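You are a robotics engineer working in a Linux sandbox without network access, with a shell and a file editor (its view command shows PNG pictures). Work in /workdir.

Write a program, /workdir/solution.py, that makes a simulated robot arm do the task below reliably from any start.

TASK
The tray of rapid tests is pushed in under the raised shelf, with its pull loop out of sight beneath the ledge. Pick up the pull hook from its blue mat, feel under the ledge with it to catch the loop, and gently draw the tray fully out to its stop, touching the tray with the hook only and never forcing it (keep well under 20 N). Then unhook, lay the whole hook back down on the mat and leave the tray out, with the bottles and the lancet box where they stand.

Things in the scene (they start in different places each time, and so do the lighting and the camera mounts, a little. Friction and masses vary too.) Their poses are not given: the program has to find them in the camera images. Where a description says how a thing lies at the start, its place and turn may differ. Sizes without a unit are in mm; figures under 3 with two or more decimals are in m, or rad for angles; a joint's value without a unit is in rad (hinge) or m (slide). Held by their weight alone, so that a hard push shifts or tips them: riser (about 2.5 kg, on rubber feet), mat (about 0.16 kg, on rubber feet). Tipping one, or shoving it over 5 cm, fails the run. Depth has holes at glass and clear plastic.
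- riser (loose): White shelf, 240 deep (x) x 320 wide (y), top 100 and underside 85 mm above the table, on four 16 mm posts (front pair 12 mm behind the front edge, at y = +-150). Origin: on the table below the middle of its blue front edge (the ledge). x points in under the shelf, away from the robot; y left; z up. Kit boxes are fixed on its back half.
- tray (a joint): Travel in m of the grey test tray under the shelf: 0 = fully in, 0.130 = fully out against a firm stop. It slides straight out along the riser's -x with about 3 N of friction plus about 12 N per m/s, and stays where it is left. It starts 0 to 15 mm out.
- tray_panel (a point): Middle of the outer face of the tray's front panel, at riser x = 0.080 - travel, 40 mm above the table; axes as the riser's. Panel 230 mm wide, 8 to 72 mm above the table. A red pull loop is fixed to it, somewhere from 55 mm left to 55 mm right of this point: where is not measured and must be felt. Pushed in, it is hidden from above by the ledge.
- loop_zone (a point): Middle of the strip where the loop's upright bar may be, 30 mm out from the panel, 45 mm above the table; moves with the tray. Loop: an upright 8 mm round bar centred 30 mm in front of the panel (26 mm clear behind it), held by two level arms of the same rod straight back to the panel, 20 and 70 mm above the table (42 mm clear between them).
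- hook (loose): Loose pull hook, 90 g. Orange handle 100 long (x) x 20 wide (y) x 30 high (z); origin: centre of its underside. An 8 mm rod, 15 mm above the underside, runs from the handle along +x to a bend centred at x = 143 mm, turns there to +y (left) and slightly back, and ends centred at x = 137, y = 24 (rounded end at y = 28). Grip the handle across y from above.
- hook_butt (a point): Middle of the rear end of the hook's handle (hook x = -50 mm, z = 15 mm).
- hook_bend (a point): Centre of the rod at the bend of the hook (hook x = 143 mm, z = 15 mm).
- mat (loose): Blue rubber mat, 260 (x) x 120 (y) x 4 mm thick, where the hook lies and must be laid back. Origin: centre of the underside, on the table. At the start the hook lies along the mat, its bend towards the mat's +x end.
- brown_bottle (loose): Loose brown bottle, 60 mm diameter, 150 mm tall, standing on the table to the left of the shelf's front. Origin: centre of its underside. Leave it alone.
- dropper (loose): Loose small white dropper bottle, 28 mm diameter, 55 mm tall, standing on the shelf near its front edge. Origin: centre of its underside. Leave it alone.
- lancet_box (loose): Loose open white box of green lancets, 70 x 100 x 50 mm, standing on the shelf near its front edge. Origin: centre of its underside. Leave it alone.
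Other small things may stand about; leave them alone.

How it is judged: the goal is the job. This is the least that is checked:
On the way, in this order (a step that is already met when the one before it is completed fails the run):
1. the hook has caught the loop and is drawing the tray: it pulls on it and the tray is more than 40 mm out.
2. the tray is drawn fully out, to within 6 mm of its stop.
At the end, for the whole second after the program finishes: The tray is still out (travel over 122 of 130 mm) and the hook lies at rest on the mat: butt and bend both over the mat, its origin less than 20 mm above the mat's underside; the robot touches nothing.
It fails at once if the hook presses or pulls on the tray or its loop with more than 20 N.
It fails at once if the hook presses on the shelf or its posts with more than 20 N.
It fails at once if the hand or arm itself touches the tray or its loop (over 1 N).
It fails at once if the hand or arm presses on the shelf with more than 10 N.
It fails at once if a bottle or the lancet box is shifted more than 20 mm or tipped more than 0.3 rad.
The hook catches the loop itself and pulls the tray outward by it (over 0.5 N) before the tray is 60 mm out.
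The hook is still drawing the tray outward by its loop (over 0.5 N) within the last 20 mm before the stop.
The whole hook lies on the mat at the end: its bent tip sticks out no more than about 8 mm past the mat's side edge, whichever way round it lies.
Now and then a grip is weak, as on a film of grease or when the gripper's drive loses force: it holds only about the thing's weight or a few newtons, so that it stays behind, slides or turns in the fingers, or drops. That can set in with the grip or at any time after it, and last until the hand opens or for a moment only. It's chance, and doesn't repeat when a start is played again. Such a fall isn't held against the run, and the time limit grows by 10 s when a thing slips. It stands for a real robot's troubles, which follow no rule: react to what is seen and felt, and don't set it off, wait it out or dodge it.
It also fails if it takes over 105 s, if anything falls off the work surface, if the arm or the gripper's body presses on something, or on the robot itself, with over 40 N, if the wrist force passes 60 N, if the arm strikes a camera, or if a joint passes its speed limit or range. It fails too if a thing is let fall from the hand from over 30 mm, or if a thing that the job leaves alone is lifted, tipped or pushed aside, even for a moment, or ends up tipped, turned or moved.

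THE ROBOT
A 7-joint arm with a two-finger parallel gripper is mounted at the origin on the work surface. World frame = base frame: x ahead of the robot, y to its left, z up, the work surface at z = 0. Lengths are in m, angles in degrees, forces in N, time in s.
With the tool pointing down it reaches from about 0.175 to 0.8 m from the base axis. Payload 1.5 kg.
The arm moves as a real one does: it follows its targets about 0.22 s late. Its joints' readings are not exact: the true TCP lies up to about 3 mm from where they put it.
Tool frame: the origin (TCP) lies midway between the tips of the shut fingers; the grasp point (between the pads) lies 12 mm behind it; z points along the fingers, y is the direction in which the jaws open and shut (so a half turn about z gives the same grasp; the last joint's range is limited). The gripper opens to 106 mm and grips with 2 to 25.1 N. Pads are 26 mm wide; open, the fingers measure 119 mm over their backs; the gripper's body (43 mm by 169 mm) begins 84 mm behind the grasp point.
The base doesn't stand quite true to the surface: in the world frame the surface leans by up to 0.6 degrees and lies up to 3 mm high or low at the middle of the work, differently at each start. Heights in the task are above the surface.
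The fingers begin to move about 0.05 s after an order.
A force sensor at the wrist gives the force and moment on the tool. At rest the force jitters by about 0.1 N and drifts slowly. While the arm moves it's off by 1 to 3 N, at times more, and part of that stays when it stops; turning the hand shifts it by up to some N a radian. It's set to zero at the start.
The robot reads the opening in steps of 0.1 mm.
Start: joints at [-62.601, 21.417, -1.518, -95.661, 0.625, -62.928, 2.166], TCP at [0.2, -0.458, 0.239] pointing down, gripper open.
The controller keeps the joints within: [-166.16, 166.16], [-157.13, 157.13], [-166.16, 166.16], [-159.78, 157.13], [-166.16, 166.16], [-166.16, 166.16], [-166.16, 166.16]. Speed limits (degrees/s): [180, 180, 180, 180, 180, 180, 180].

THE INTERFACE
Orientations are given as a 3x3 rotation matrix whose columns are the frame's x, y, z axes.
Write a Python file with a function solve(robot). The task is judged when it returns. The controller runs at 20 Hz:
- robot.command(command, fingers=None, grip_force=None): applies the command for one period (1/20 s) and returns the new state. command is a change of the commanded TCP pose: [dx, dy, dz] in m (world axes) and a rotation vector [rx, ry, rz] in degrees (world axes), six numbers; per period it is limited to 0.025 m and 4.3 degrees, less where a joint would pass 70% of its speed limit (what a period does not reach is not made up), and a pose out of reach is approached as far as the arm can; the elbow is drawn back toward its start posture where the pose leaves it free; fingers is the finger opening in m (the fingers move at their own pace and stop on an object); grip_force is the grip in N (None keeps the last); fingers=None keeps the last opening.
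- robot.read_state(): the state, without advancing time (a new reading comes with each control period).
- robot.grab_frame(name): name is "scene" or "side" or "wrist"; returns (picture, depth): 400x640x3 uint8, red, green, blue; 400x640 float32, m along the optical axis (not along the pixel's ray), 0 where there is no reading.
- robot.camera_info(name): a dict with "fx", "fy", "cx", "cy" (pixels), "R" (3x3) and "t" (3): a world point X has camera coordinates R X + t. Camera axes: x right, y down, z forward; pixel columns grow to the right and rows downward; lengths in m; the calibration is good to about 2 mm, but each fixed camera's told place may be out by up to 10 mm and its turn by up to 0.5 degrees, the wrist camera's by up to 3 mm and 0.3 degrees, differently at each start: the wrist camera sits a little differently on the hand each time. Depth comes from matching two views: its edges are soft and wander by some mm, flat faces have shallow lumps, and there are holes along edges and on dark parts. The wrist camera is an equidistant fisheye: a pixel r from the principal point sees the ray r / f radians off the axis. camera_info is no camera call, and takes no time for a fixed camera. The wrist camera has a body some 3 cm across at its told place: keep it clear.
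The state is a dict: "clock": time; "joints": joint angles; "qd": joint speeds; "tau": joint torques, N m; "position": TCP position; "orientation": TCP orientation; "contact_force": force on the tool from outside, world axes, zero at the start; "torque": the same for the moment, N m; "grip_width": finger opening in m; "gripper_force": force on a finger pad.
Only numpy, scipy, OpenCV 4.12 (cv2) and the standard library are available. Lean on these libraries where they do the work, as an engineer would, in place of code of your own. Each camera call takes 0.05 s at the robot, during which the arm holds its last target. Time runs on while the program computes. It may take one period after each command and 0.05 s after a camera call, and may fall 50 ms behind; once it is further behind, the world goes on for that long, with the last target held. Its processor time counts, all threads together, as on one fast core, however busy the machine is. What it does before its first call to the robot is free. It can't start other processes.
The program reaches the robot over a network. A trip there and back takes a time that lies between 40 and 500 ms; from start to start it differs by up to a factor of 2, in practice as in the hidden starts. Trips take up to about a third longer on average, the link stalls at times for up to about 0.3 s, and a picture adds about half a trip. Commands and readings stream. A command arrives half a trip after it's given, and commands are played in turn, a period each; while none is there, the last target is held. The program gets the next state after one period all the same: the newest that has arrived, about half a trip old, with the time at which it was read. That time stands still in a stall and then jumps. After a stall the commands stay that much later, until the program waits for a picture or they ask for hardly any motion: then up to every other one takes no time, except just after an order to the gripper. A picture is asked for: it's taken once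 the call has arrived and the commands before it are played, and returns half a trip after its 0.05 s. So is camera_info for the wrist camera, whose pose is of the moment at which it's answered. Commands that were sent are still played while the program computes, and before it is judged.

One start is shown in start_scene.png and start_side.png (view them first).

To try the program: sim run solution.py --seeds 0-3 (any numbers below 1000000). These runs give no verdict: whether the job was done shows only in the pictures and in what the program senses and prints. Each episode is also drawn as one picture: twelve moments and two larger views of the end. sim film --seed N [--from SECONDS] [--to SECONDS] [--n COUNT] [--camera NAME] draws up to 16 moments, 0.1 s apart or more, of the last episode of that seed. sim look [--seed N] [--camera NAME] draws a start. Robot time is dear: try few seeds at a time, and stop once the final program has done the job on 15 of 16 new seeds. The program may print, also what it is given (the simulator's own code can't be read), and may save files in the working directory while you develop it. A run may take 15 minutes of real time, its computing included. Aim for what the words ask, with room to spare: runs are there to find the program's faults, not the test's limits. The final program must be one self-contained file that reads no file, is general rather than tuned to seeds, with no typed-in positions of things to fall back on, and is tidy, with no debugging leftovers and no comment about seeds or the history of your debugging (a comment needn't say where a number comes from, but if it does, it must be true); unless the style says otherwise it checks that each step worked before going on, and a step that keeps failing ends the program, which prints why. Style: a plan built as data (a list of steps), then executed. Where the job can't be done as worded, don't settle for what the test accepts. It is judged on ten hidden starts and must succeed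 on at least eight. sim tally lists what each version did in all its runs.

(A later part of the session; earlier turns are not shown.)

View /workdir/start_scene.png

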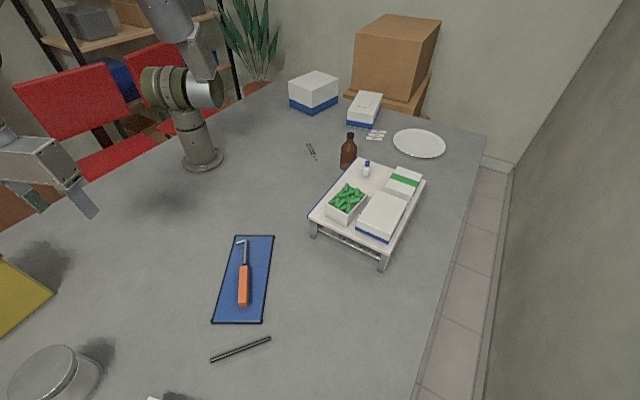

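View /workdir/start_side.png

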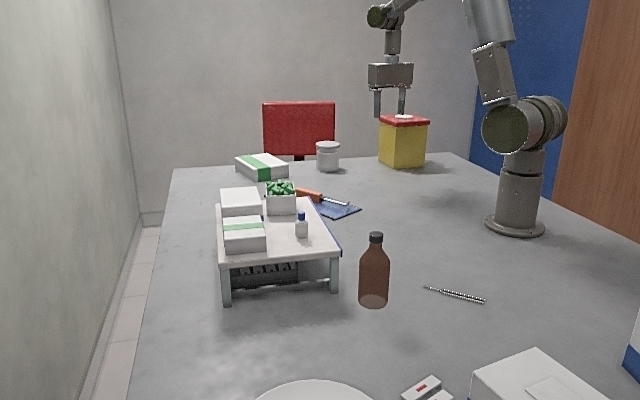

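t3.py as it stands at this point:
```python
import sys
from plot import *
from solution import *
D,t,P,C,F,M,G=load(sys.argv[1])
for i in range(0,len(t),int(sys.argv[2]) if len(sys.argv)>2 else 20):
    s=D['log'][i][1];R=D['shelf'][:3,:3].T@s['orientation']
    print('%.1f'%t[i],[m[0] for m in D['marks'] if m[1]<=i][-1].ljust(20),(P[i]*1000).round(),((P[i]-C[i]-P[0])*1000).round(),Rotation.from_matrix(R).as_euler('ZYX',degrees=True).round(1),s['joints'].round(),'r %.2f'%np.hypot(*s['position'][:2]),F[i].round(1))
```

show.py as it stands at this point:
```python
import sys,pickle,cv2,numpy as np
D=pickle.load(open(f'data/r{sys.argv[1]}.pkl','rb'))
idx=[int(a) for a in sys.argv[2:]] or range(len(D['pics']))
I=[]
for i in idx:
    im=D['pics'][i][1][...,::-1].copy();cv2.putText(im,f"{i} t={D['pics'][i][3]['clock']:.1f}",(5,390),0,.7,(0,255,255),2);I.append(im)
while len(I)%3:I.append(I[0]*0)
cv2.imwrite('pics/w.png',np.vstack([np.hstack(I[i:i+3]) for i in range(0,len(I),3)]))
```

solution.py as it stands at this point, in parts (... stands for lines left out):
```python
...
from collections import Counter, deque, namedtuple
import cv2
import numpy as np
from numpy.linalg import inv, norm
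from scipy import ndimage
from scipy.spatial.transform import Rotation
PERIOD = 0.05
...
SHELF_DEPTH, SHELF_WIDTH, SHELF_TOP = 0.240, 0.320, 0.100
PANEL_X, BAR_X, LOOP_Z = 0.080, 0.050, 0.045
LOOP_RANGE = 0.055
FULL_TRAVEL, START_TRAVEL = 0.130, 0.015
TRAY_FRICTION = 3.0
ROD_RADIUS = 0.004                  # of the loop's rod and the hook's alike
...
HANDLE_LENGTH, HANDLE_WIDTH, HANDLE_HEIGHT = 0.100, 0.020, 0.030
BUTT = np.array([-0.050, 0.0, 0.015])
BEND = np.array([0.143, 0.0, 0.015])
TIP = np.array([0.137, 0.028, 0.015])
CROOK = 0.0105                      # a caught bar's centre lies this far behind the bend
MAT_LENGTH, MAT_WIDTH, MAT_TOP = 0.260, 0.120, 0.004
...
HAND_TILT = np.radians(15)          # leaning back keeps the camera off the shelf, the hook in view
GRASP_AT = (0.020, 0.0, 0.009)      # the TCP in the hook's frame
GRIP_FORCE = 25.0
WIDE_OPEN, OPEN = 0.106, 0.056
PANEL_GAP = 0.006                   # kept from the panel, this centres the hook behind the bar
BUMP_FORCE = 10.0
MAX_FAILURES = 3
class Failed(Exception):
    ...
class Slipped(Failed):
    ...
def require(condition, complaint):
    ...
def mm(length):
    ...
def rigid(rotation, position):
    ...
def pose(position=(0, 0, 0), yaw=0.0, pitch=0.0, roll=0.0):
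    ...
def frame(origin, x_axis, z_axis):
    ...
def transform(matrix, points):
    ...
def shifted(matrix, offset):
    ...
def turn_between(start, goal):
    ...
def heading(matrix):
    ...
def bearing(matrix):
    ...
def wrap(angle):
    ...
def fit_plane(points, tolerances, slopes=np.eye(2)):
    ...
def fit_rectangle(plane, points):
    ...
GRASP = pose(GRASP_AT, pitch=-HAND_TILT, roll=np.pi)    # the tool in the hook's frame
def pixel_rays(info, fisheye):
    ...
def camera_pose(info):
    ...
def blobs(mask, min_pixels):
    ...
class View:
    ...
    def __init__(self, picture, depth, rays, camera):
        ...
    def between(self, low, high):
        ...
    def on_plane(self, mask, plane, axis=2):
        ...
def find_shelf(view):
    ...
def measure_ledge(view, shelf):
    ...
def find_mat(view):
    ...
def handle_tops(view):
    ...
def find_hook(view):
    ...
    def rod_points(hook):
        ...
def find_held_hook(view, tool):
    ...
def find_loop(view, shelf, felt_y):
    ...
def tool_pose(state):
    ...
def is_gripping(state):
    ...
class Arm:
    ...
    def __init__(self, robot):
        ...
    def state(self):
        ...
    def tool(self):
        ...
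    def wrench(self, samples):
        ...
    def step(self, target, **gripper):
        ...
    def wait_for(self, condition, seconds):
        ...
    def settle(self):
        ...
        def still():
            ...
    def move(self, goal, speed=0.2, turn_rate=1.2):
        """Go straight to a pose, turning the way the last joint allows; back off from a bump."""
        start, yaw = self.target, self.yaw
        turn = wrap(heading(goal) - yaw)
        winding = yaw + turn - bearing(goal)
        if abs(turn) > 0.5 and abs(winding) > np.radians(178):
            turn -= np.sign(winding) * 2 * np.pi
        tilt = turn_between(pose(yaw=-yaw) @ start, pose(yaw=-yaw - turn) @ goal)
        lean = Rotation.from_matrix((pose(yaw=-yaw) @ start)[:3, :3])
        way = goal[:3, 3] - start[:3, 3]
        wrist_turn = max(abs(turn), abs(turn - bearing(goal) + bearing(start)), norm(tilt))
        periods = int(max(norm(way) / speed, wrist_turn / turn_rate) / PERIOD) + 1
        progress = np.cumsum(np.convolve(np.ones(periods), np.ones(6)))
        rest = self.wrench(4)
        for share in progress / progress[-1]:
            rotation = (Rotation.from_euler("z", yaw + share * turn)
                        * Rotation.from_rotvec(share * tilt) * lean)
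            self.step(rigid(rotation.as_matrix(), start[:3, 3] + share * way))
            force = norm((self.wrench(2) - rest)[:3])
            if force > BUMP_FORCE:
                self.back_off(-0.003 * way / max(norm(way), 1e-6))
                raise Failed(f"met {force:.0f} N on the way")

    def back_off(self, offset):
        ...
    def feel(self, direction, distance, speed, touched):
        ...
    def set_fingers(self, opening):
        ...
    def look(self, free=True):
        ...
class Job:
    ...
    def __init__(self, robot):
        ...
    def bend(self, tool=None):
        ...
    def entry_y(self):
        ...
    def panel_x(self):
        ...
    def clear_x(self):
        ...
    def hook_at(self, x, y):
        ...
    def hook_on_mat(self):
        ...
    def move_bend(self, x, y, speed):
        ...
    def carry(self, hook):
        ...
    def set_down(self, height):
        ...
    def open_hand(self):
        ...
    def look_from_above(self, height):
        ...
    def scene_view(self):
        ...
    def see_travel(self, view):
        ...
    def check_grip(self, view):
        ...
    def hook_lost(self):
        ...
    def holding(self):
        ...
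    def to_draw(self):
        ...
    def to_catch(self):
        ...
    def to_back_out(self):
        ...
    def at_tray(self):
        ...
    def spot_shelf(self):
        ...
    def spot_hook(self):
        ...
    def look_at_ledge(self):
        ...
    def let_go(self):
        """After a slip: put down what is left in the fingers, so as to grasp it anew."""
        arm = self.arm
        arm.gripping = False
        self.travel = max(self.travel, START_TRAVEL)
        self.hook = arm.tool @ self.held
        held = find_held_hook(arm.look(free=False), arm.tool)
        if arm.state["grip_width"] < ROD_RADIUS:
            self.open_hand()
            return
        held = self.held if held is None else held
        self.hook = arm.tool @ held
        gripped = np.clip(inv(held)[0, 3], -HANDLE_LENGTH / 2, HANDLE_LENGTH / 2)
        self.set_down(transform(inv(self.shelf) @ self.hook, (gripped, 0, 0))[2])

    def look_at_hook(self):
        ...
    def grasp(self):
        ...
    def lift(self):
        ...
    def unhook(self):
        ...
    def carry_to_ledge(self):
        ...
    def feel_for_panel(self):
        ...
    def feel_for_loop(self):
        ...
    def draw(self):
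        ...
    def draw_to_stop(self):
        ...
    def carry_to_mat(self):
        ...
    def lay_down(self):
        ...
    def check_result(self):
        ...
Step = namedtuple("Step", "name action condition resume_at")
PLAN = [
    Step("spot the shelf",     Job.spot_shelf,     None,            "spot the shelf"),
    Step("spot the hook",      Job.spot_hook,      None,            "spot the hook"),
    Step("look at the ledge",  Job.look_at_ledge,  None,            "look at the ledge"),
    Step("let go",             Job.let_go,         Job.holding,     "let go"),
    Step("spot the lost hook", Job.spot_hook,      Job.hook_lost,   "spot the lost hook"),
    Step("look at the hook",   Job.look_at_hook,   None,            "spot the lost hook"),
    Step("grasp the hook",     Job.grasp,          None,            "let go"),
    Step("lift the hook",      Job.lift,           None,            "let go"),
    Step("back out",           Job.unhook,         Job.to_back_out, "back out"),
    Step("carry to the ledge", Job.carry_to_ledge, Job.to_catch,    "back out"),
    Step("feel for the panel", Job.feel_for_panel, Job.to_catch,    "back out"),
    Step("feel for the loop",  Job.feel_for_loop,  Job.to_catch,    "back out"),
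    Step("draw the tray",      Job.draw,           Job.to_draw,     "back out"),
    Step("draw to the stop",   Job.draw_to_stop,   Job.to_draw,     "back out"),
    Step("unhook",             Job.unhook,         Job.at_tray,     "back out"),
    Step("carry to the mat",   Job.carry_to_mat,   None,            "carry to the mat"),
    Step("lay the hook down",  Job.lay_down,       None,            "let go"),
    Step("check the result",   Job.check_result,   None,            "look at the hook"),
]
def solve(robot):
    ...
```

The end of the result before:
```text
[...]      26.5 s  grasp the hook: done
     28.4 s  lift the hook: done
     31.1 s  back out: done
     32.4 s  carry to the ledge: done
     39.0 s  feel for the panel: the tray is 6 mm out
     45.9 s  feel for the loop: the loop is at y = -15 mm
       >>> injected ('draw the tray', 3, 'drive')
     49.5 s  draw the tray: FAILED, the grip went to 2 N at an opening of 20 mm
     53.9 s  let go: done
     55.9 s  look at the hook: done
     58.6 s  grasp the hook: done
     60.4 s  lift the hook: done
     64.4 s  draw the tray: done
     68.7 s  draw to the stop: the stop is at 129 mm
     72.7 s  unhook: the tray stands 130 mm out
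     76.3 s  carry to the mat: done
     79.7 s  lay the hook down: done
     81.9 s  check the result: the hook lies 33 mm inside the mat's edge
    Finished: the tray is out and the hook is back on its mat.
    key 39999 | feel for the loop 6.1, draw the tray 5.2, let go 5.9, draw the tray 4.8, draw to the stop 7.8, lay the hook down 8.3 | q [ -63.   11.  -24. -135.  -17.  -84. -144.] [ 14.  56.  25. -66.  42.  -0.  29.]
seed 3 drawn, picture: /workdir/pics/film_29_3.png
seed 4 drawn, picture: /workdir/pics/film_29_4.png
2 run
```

```bash
cd /workdir; python3 - <<'E'
s=open('solution.py').read()
def rep(a,b,n=1):
    global s
    assert s.count(a)==n,(a,s.count(a))
    s=s.replace(a,b)
rep('''        self.hook = arm.tool @ self.held
        held = find''','''        self.hook = arm.tool @ self.held
        if arm.target[2, 3] < arm.tool[2, 3] - 0.003:       # break off a descent
            arm.back_off(np.zeros(3))
        held = find''')
open('solution.py','w').write(s)
E
cat solution.py wrap.txt | sed 's/np.radians(178)/np.radians(178 if abs(winding) > 3.1 and winding < 0 else 168)/; s/if abs(turn) > 0.5 and abs(winding)/if abs(turn) > 0.5 and winding > 0 and abs(winding)/' > dev.py; sim run dev.py --seeds 8 | cut -c1-250;  cat solution.py wrap.txt > dev.py; sim run dev.py --seeds 10-14 | grep -v ': done' | cut -c1-250
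```

```text
seed 8: stopped at 15.98 s: the arm or the gripper's body pressed on something with over 40 N (arm upper2 on table_c0) (15.98 s)
  peaks (forces smoothed over 0.04 s; joint_speed as a share of its limit): {'wrist_N': 6.78, 'joint_speed': 0.68}
  printed:
      0.1 s  spot the shelf: done
      0.1 s  spot the hook: done
      4.4 s  look at the ledge: done
      9.6 s  look at the hook: done
     12.6 s  grasp the hook: done
     14.2 s  lift the hook: done
seed 8 drawn, picture: /workdir/pics/film_30_8.png
1 run
seed 10: ran (49.4 s, 0.08 s of it while the program computed)
  peaks (forces smoothed over 0.04 s; joint_speed as a share of its limit): {'wrist_N': 6.96, 'joint_speed': 0.27}
  printed:
     20.3 s  feel for the panel: the tray is 0 mm out
     24.9 s  feel for the loop: the loop is at y = -45 mm
     36.0 s  draw to the stop: the stop is at 129 mm
     39.7 s  unhook: the tray stands 130 mm out
     48.0 s  check the result: the hook lies 33 mm inside the mat's edge
    Finished: the tray is out and the hook is back on its mat.
    key 96072 | draw the tray 4.6, draw to the stop 7.2, lay the hook down 7.3 | q [ -63.   12.  -20. -137.  -21.  -63.    0.] [ 13.  44.   5. -96.  14.  -4.  46.]
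seed 11: ran (60.32 s, 0.05 s of it while the program computed)
  peaks (forces smoothed over 0.04 s; joint_speed as a share of its limit): {'wrist_N': 11.45, 'joint_speed': 0.28}
  printed:
     23.3 s  feel for the panel: the tray is 0 mm out
     34.5 s  feel for the loop: the loop is at y = 47 mm
     45.6 s  draw to the stop: the stop is at 128 mm
     49.5 s  unhook: the tray stands 129 mm out
     58.9 s  check the result: the hook lies 32 mm inside the mat's edge
    Finished: the tray is out and the hook is back on its mat.
    key 36518 | feel for the loop 4.5, draw the tray 4.4, draw to the stop 7.9, lay the hook down 11.3 | q [ -63.    5.  -25. -135.  -29.  -63.    2.] [ 52.  46.  11. -96.  17.   1.  76.]
seed 12: ran (51.04 s, 0.08 s of it while the program computed)
  peaks (forces smoothed over 0.04 s; joint_speed as a share of its limit): {'wrist_N': 7.85, 'joint_speed': 0.3}
  printed:
     20.8 s  feel for the panel: the tray is 4 mm out
     26.4 s  feel for the loop: the loop is at y = -31 mm
     37.0 s  draw to the stop: the stop is at 129 mm
     40.8 s  unhook: the tray stands 130 mm out
     49.6 s  check the result: the hook lies 32 mm inside the mat's edge
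    Finished: the tray is out and the hook is back on its mat.
    key 78373 | feel for the loop 5.0, draw the tray 4.4, draw to the stop 7.6, lay the hook down 8.9 | q [ -63.   12.  -20. -133.  -10.  -63.  -44.] [ -1.  44.  11. -96.  27.  -7.  17.]
seed 13: ran (61.3 s, 0.05 s of it while the program computed)
  peaks (forces smoothed over 0.04 s; joint_speed as a share of its limit): {'wrist_N': 11.95, 'joint_speed': 0.51}
  printed:
     24.3 s  feel for the panel: the tray is 0 mm out
     35.7 s  feel for the loop: the loop is at y = 50 mm
     47.2 s  draw to the stop: the stop is at 128 mm
     51.2 s  unhook: the tray stands 130 mm out
     59.9 s  check the result: the hook lies 33 mm inside the mat's edge
    Finished: the tray is out and the hook is back on its mat.
    key 62844 | feel for the loop 6.1, draw the tray 4.6, draw to the stop 8.1, lay the hook down 12.8 | q [ -63.    8.  -13. -136.  -11.  -79. -160.] [ 20.  49.  19. -81.  34.  -4.   6.]
seed 14: ran (59.66 s, 0.05 s of it while the program computed)
  peaks (forces smoothed over 0.04 s; joint_speed as a share of its limit): {'wrist_N': 8.47, 'joint_speed': 0.43}
  printed:
      5.9 s  look at the ledge: FAILED, the ledge is not wholly in view
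     26.9 s  feel for the panel: the tray is 9 mm out
     35.1 s  feel for the loop: the loop is at y = 3 mm
     46.1 s  draw to the stop: the stop is at 129 mm
     50.0 s  unhook: the tray stands 130 mm out
     58.2 s  check the result: the hook lies 33 mm inside the mat's edge
    Finished: the tray is out and the hook is back on its mat.
    key 30332 | feel for the loop 5.3, draw the tray 4.4, draw to the stop 8.2, lay the hook down 9.1 | q [ -63.   10.  -29. -132.   -8.  -84. -149.] [ 10.  56.  24. -67.  37.  -7.  44.]
seed 10 drawn, picture: /workdir/pics/film_35_10.png
seed 11 drawn, picture: /workdir/pics/film_35_11.png
seed 12 drawn, picture: /workdir/pics/film_35_12.png
seed 13 drawn, picture: /workdir/pics/film_35_13.png
seed 14 drawn, picture: /workdir/pics/film_35_14.png
5 run
```

```bash
cd /workdir; sim film --seed 8 --from 7 --to 16 --n 16 --camera side; python3 show.py 30332 0 2 3 4; python3 t3.py 62844 10 | sed -n 8,40p; cat > t4.py <<'E'
from solution import *
import pickle,sys
np.set_printoptions(precision=4,suppress=True,linewidth=200)
D=pickle.load(open(f'data/r{sys.argv[1]}.pkl','rb'));S=D['shelf'];print(inv(S)@D['marks'][2][3])
out=[]
for i in (2,3,4):
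    n,im,d,s=D['pics'][i];v=View(im,d,D['rays'],tool_pose(s)@D['cam']);hsv=cv2.cvtColor(im,cv2.COLOR_RGB2HSV)
    L=transform(inv(S),v.points);m=v.between(.088,.097)&(abs(L[...,0])<.004)
    for y in np.arange(-.17,.17,.02):
        k=m&(L[...,1]>y)&(L[...,1]<y+.02)
        if k.any():print(i,round(y,2),k.sum(),(k&v.blue).sum(),np.median(hsv[k],0))
    o=im[...,::-1].copy();o[v.blue]=(0,255,0);o[v.blue&v.between(.088,.097)]=(0,0,255);out.append(o)
cv2.imwrite('pics/x.png',np.hstack(out))
E
python3 t4.py 30332
```

View /workdir/pics/w.png

View /workdir/pics/film_30_8.png

```text
picture: /workdir/pics/part_0_8.png
4.7 look at the hook     [-116.   27.  105.] [ -2.  -3. -69.] [  -0.3  -15.2 -180. ] [   7.   23.    9. -121.   -5.  -21.   -4.] r 0.50 [-0.3 -0.8 -1.1]
5.2 look at the hook     [-114.   26.  181.] [16. 26. -4.] [ -0.2 -15.6 179.9] [   7.   16.    9. -116.   -1.  -33.   -7.] r 0.50 [ 0.2 -0.1  0.4]
5.7 look at the hook     [-140.  -18.  187.] [37. 66.  2.] [ 12.3 -15.1 180. ] [  -4.   14.   11. -115.    7.  -37.  -34.] r 0.49 [ 0.5 -0.7 -1.3]
6.2 look at the hook     [-186. -102.  188.] [38. 66.  3.] [ 35.5 -15.  179.9] [ -21.   17.   12. -111.   14.  -48.  -76.] r 0.48 [ 0.6 -0.6  0.4]
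6.7 look at the hook     [-233. -186.  188.] [39. 67.  2.] [ 59.1 -15.1 179.9] [ -33.   22.   14. -103.   11.  -59. -108.] r 0.48 [-0.2 -0.9 -0.8]
7.2 look at the hook     [-280. -270.  187.] [39. 67.  2.] [ 82.7 -15.1 180. ] [ -41.   29.   16.  -92.    4.  -70. -134.] r 0.51 [0.6 0.7 0.8]
7.7 look at the hook     [-324. -349.  186.] [ 6. 10.  0.] [104.4 -15.1 180. ] [ -47.   35.   18.  -83.   -5.  -78. -156.] r 0.54 [ 0.9 -0.6  0.1]
8.2 look at the hook     [-331. -361.  188.] [-1. -3.  2.] [108.2 -15.1 180. ] [ -48.   36.   19.  -81.   -7.  -79. -160.] r 0.55 [ 0.7 -0.3 -0. ]
9.1 grasp the hook       [-331. -362.  188.] [-2. -3. 46.] [108.3 -15.1 180. ] [ -48.   36.   19.  -81.   -7.  -79. -160.] r 0.55 [ 0.6 -0.3  0.2]
9.6 grasp the hook       [-330. -363.  126.] [-2. -3. 72.] [107.7 -15.2 179.9] [ -47.   40.   18.  -84.   -7.  -72. -159.] r 0.55 [ 0.7 -0.3  0.7]
10.1 grasp the hook       [-329. -364.   55.] [-1. -4. 24.] [107.1 -15.4 180. ] [ -47.   45.   17.  -86.   -9.  -65. -158.] r 0.55 [ 0.7 -0.4  0.1]
10.6 grasp the hook       [-329. -364.   27.] [-1. -4. 18.] [107.1 -15.4 180. ] [ -47.   48.   17.  -87.   -9.  -62. -158.] r 0.55 [ 0.7 -0.7  0.1]
11.1 grasp the hook       [-329. -364.   12.] [-1. -4.  3.] [107.1 -15.4 180. ] [ -46.   49.   17.  -87.  -10.  -61. -158.] r 0.55 [ 0.8 -0.2  0. ]
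11.6 grasp the hook       [-329. -364.   11.] [-1. -4.  3.] [107.1 -15.4 180. ] [ -46.   49.   17.  -87.  -10.  -61. -158.] r 0.55 [ 0.8 -0.3 -0.1]
12.1 lift the hook        [-329. -364.   11.] [-1. -4. -7.] [107.1 -15.4 180. ] [ -47.   49.   17.  -87.  -10.  -61. -158.] r 0.55 [ 0.6 -0.3  0.4]
12.6 lift the hook        [-329. -363.   26.] [ -1.  -3. -11.] [ 107.1  -15.2 -180. ] [ -46.   48.   17.  -87.   -9.  -62. -158.] r 0.55 [ 0.8 -0.1 -1.2]
13.1 lift the hook        [-329. -363.   38.] [-1. -3.  2.] [ 107.1  -15.1 -180. ] [ -47.   46.   17.  -87.   -9.  -63. -158.] r 0.55 [ 0.7 -0.3 -0.7]
14.0 carry to the ledge   [-327. -363.   39.] [-27. -44.   3.] [105.9 -14.9 179.9] [ -47.   46.   17.  -87.   -9.  -62. -157.] r 0.55 [ 0.6 -1.1 -0.6]
14.5 carry to the ledge   [-292. -312.   40.] [-36. -57.   3.] [ 86.2 -15.  179.9] [ -41.   43.   13.  -93.    1.  -56. -141.] r 0.53 [ 0.8 -0.5 -1.4]
15.0 carry to the ledge   [-249. -249.   40.] [-36. -58.   4.] [ 61.3 -15.1 179.8] [ -33.   40.    8. -100.   13.  -46. -121.] r 0.51 [ 0.9 -1.2 -1.4]
15.5 carry to the ledge   [-205. -184.   41.] [-34. -57.   4.] [ 35.4 -15.2 179.9] [ -22.   36.    3. -108.   24.  -35.  -98.] r 0.50 [ 1.  -0.2 -1.3]
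16.0 carry to the ledge   [-161. -119.   41.] [-15. -27.   4.] [  10.1  -15.3 -179.9] [  -6.   35.   -4. -112.   32.  -24.  -71.] r 0.50 [ 0.5  0.3 -1.1]
16.5 carry to the ledge   [-147.  -96.   41.] [-0. -4.  4.] [  0.2 -15.4 180. ] [   2.   36.   -7. -113.   33.  -21.  -57.] r 0.51 [-0.  -0.6 -1. ]
17.3 feel for the panel   [-147.  -95.   39.] [-5. -4.  3.] [  -0.   -15.2 -180. ] [   0.   35.   -5. -114.   30.  -20.  -54.] r 0.51 [ 0.4 -0.4 -0.9]
17.8 feel for the panel   [-138.  -95.   40.] [-32.  -4.   3.] [ -0.1 -15.2 180. ] [   1.   36.   -5. -113.   28.  -20.  -52.] r 0.52 [-0.8 -0.3 -0.9]
18.3 feel for the panel   [-100.  -95.   39.] [-30.  -3.   2.] [   0.   -15.2 -180. ] [   3.   38.   -5. -108.   25.  -22.  -46.] r 0.55 [ 0.2 -0.  -1.2]
18.8 feel for the panel   [-71. -95.  39.] [-3. -4.  2.] [ -0.  -15.2 180. ] [   4.   40.   -5. -104.   22.  -24.  -41.] r 0.58 [ 0.1 -0.6 -1.1]
19.3 feel for the panel   [-69. -95.  39.] [-0. -4.  2.] [  0.  -15.2 180. ] [   3.   40.   -4. -104.   20.  -24.  -40.] r 0.58 [ 0.2 -0.4 -0.7]
19.8 feel for the panel   [-69. -95.  39.] [-4. -3.  2.] [  -0.   -15.2 -180. ] [   3.   39.   -3. -104.   19.  -24.  -39.] r 0.58 [ 0.1 -0.4 -0.8]
20.3 feel for the panel   [-65. -95.  40.] [-4. -4.  3.] [  0.  -15.3 180. ] [   3.   39.   -2. -104.   17.  -24.  -37.] r 0.58 [ 0.1 -0.4 -1. ]
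20.8 feel for the panel   [-61. -95.  39.] [-4. -4.  3.] [ -0.  -15.2 180. ] [   2.   40.   -1. -103.   16.  -24.  -36.] r 0.59 [ 0.1 -0.2 -1. ]
21.3 feel for the panel   [-57. -95.  39.] [-4. -3.  2.] [  -0.   -15.2 -180. ] [   2.   40.   -1. -103.   15.  -24.  -35.] r 0.59 [ 0.3 -0.3 -1.1]
21.8 feel for the panel   [-53. -95.  39.] [-4. -3.  2.] [   0.   -15.2 -180. ] [   2.   40.   -1. -102.   14.  -24.  -34.] r 0.59 [ 0.3 -0.5 -0.9]
[[ 0.9999 -0.0115  0.0045 -0.0027]
 [ 0.0116  0.9999 -0.0076  0.0178]
 [-0.0044  0.0076  1.      0.0032]
 [ 0.      0.      0.      1.    ]]
2 -0.17 41 0 [117.  44. 119.]
2 -0.15 76 0 [117.  44. 124.]
2 -0.13 113 0 [117.  44. 123.]
2 -0.11 146 9 [116.  47. 119.]
2 -0.09 130 13 [116.  50. 114.]
2 -0.07 147 52 [116.  54. 109.]
2 -0.05 178 48 [116.  54. 107.]
2 -0.03 189 30 [116.  52. 104.]
2 -0.01 192 15 [116.  50. 104.]
2 0.01 181 16 [116.  52. 106.]
2 0.03 170 7 [116.  49. 104.]
2 0.05 159 1 [117.  46. 102.]
2 0.07 145 9 [116.  49. 101.]
2 0.09 147 16 [116.  50. 100.]
2 0.11 111 49 [116.  55. 100.]
2 0.13 124 111 [115.  62.  99.]
2 0.15 39 31 [116.  62.  95.]
3 -0.17 20 0 [118.   36.  124.5]
3 -0.15 44 0 [117.  41. 126.]
3 -0.13 43 5 [116.  49. 125.]
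3 -0.11 44 6 [116.  48. 119.]
3 -0.09 47 9 [116.  47. 113.]
3 -0.07 42 8 [116.  45. 107.]
3 -0.05 52 33 [115.  57. 109.]
3 -0.03 38 8 [116.   48.5 108. ]
3 -0.01 47 5 [116.  49. 108.]
3 0.01 63 17 [116.  48. 109.]
3 0.03 49 8 [116.  46. 108.]
3 0.05 40 15 [116.  49. 109.]
3 0.07 48 17 [116.  51. 107.]
3 0.09 47 19 [116.  52. 107.]
3 0.11 40 23 [115.   59.5 106. ]
3 0.13 69 43 [115.  60. 106.]
3 0.15 17 16 [115.  80. 111.]
4 -0.17 41 1 [117.  43. 118.]
4 -0.15 78 1 [117.  44. 123.]
4 -0.13 99 0 [117.  45. 123.]
4 -0.11 140 9 [116.  47. 119.]
4 -0.09 148 10 [116.  50. 114.]
4 -0.07 156 62 [116.  54. 109.]
4 -0.05 165 38 [116.  54. 107.]
4 -0.03 182 22 [116.  52. 105.]
4 -0.01 211 18 [116.  50. 104.]
4 0.01 183 13 [116.  53. 106.]
4 0.03 193 13 [116.  49. 104.]
4 0.05 155 3 [117.  46. 102.]
4 0.07 143 10 [116.  49. 101.]
4 0.09 156 20 [116.   50.5 101. ]
4 0.11 107 50 [116.  55. 100.]
4 0.13 108 99 [115.  61.  99.]
4 0.15 33 31 [115.  64.  96.]
```

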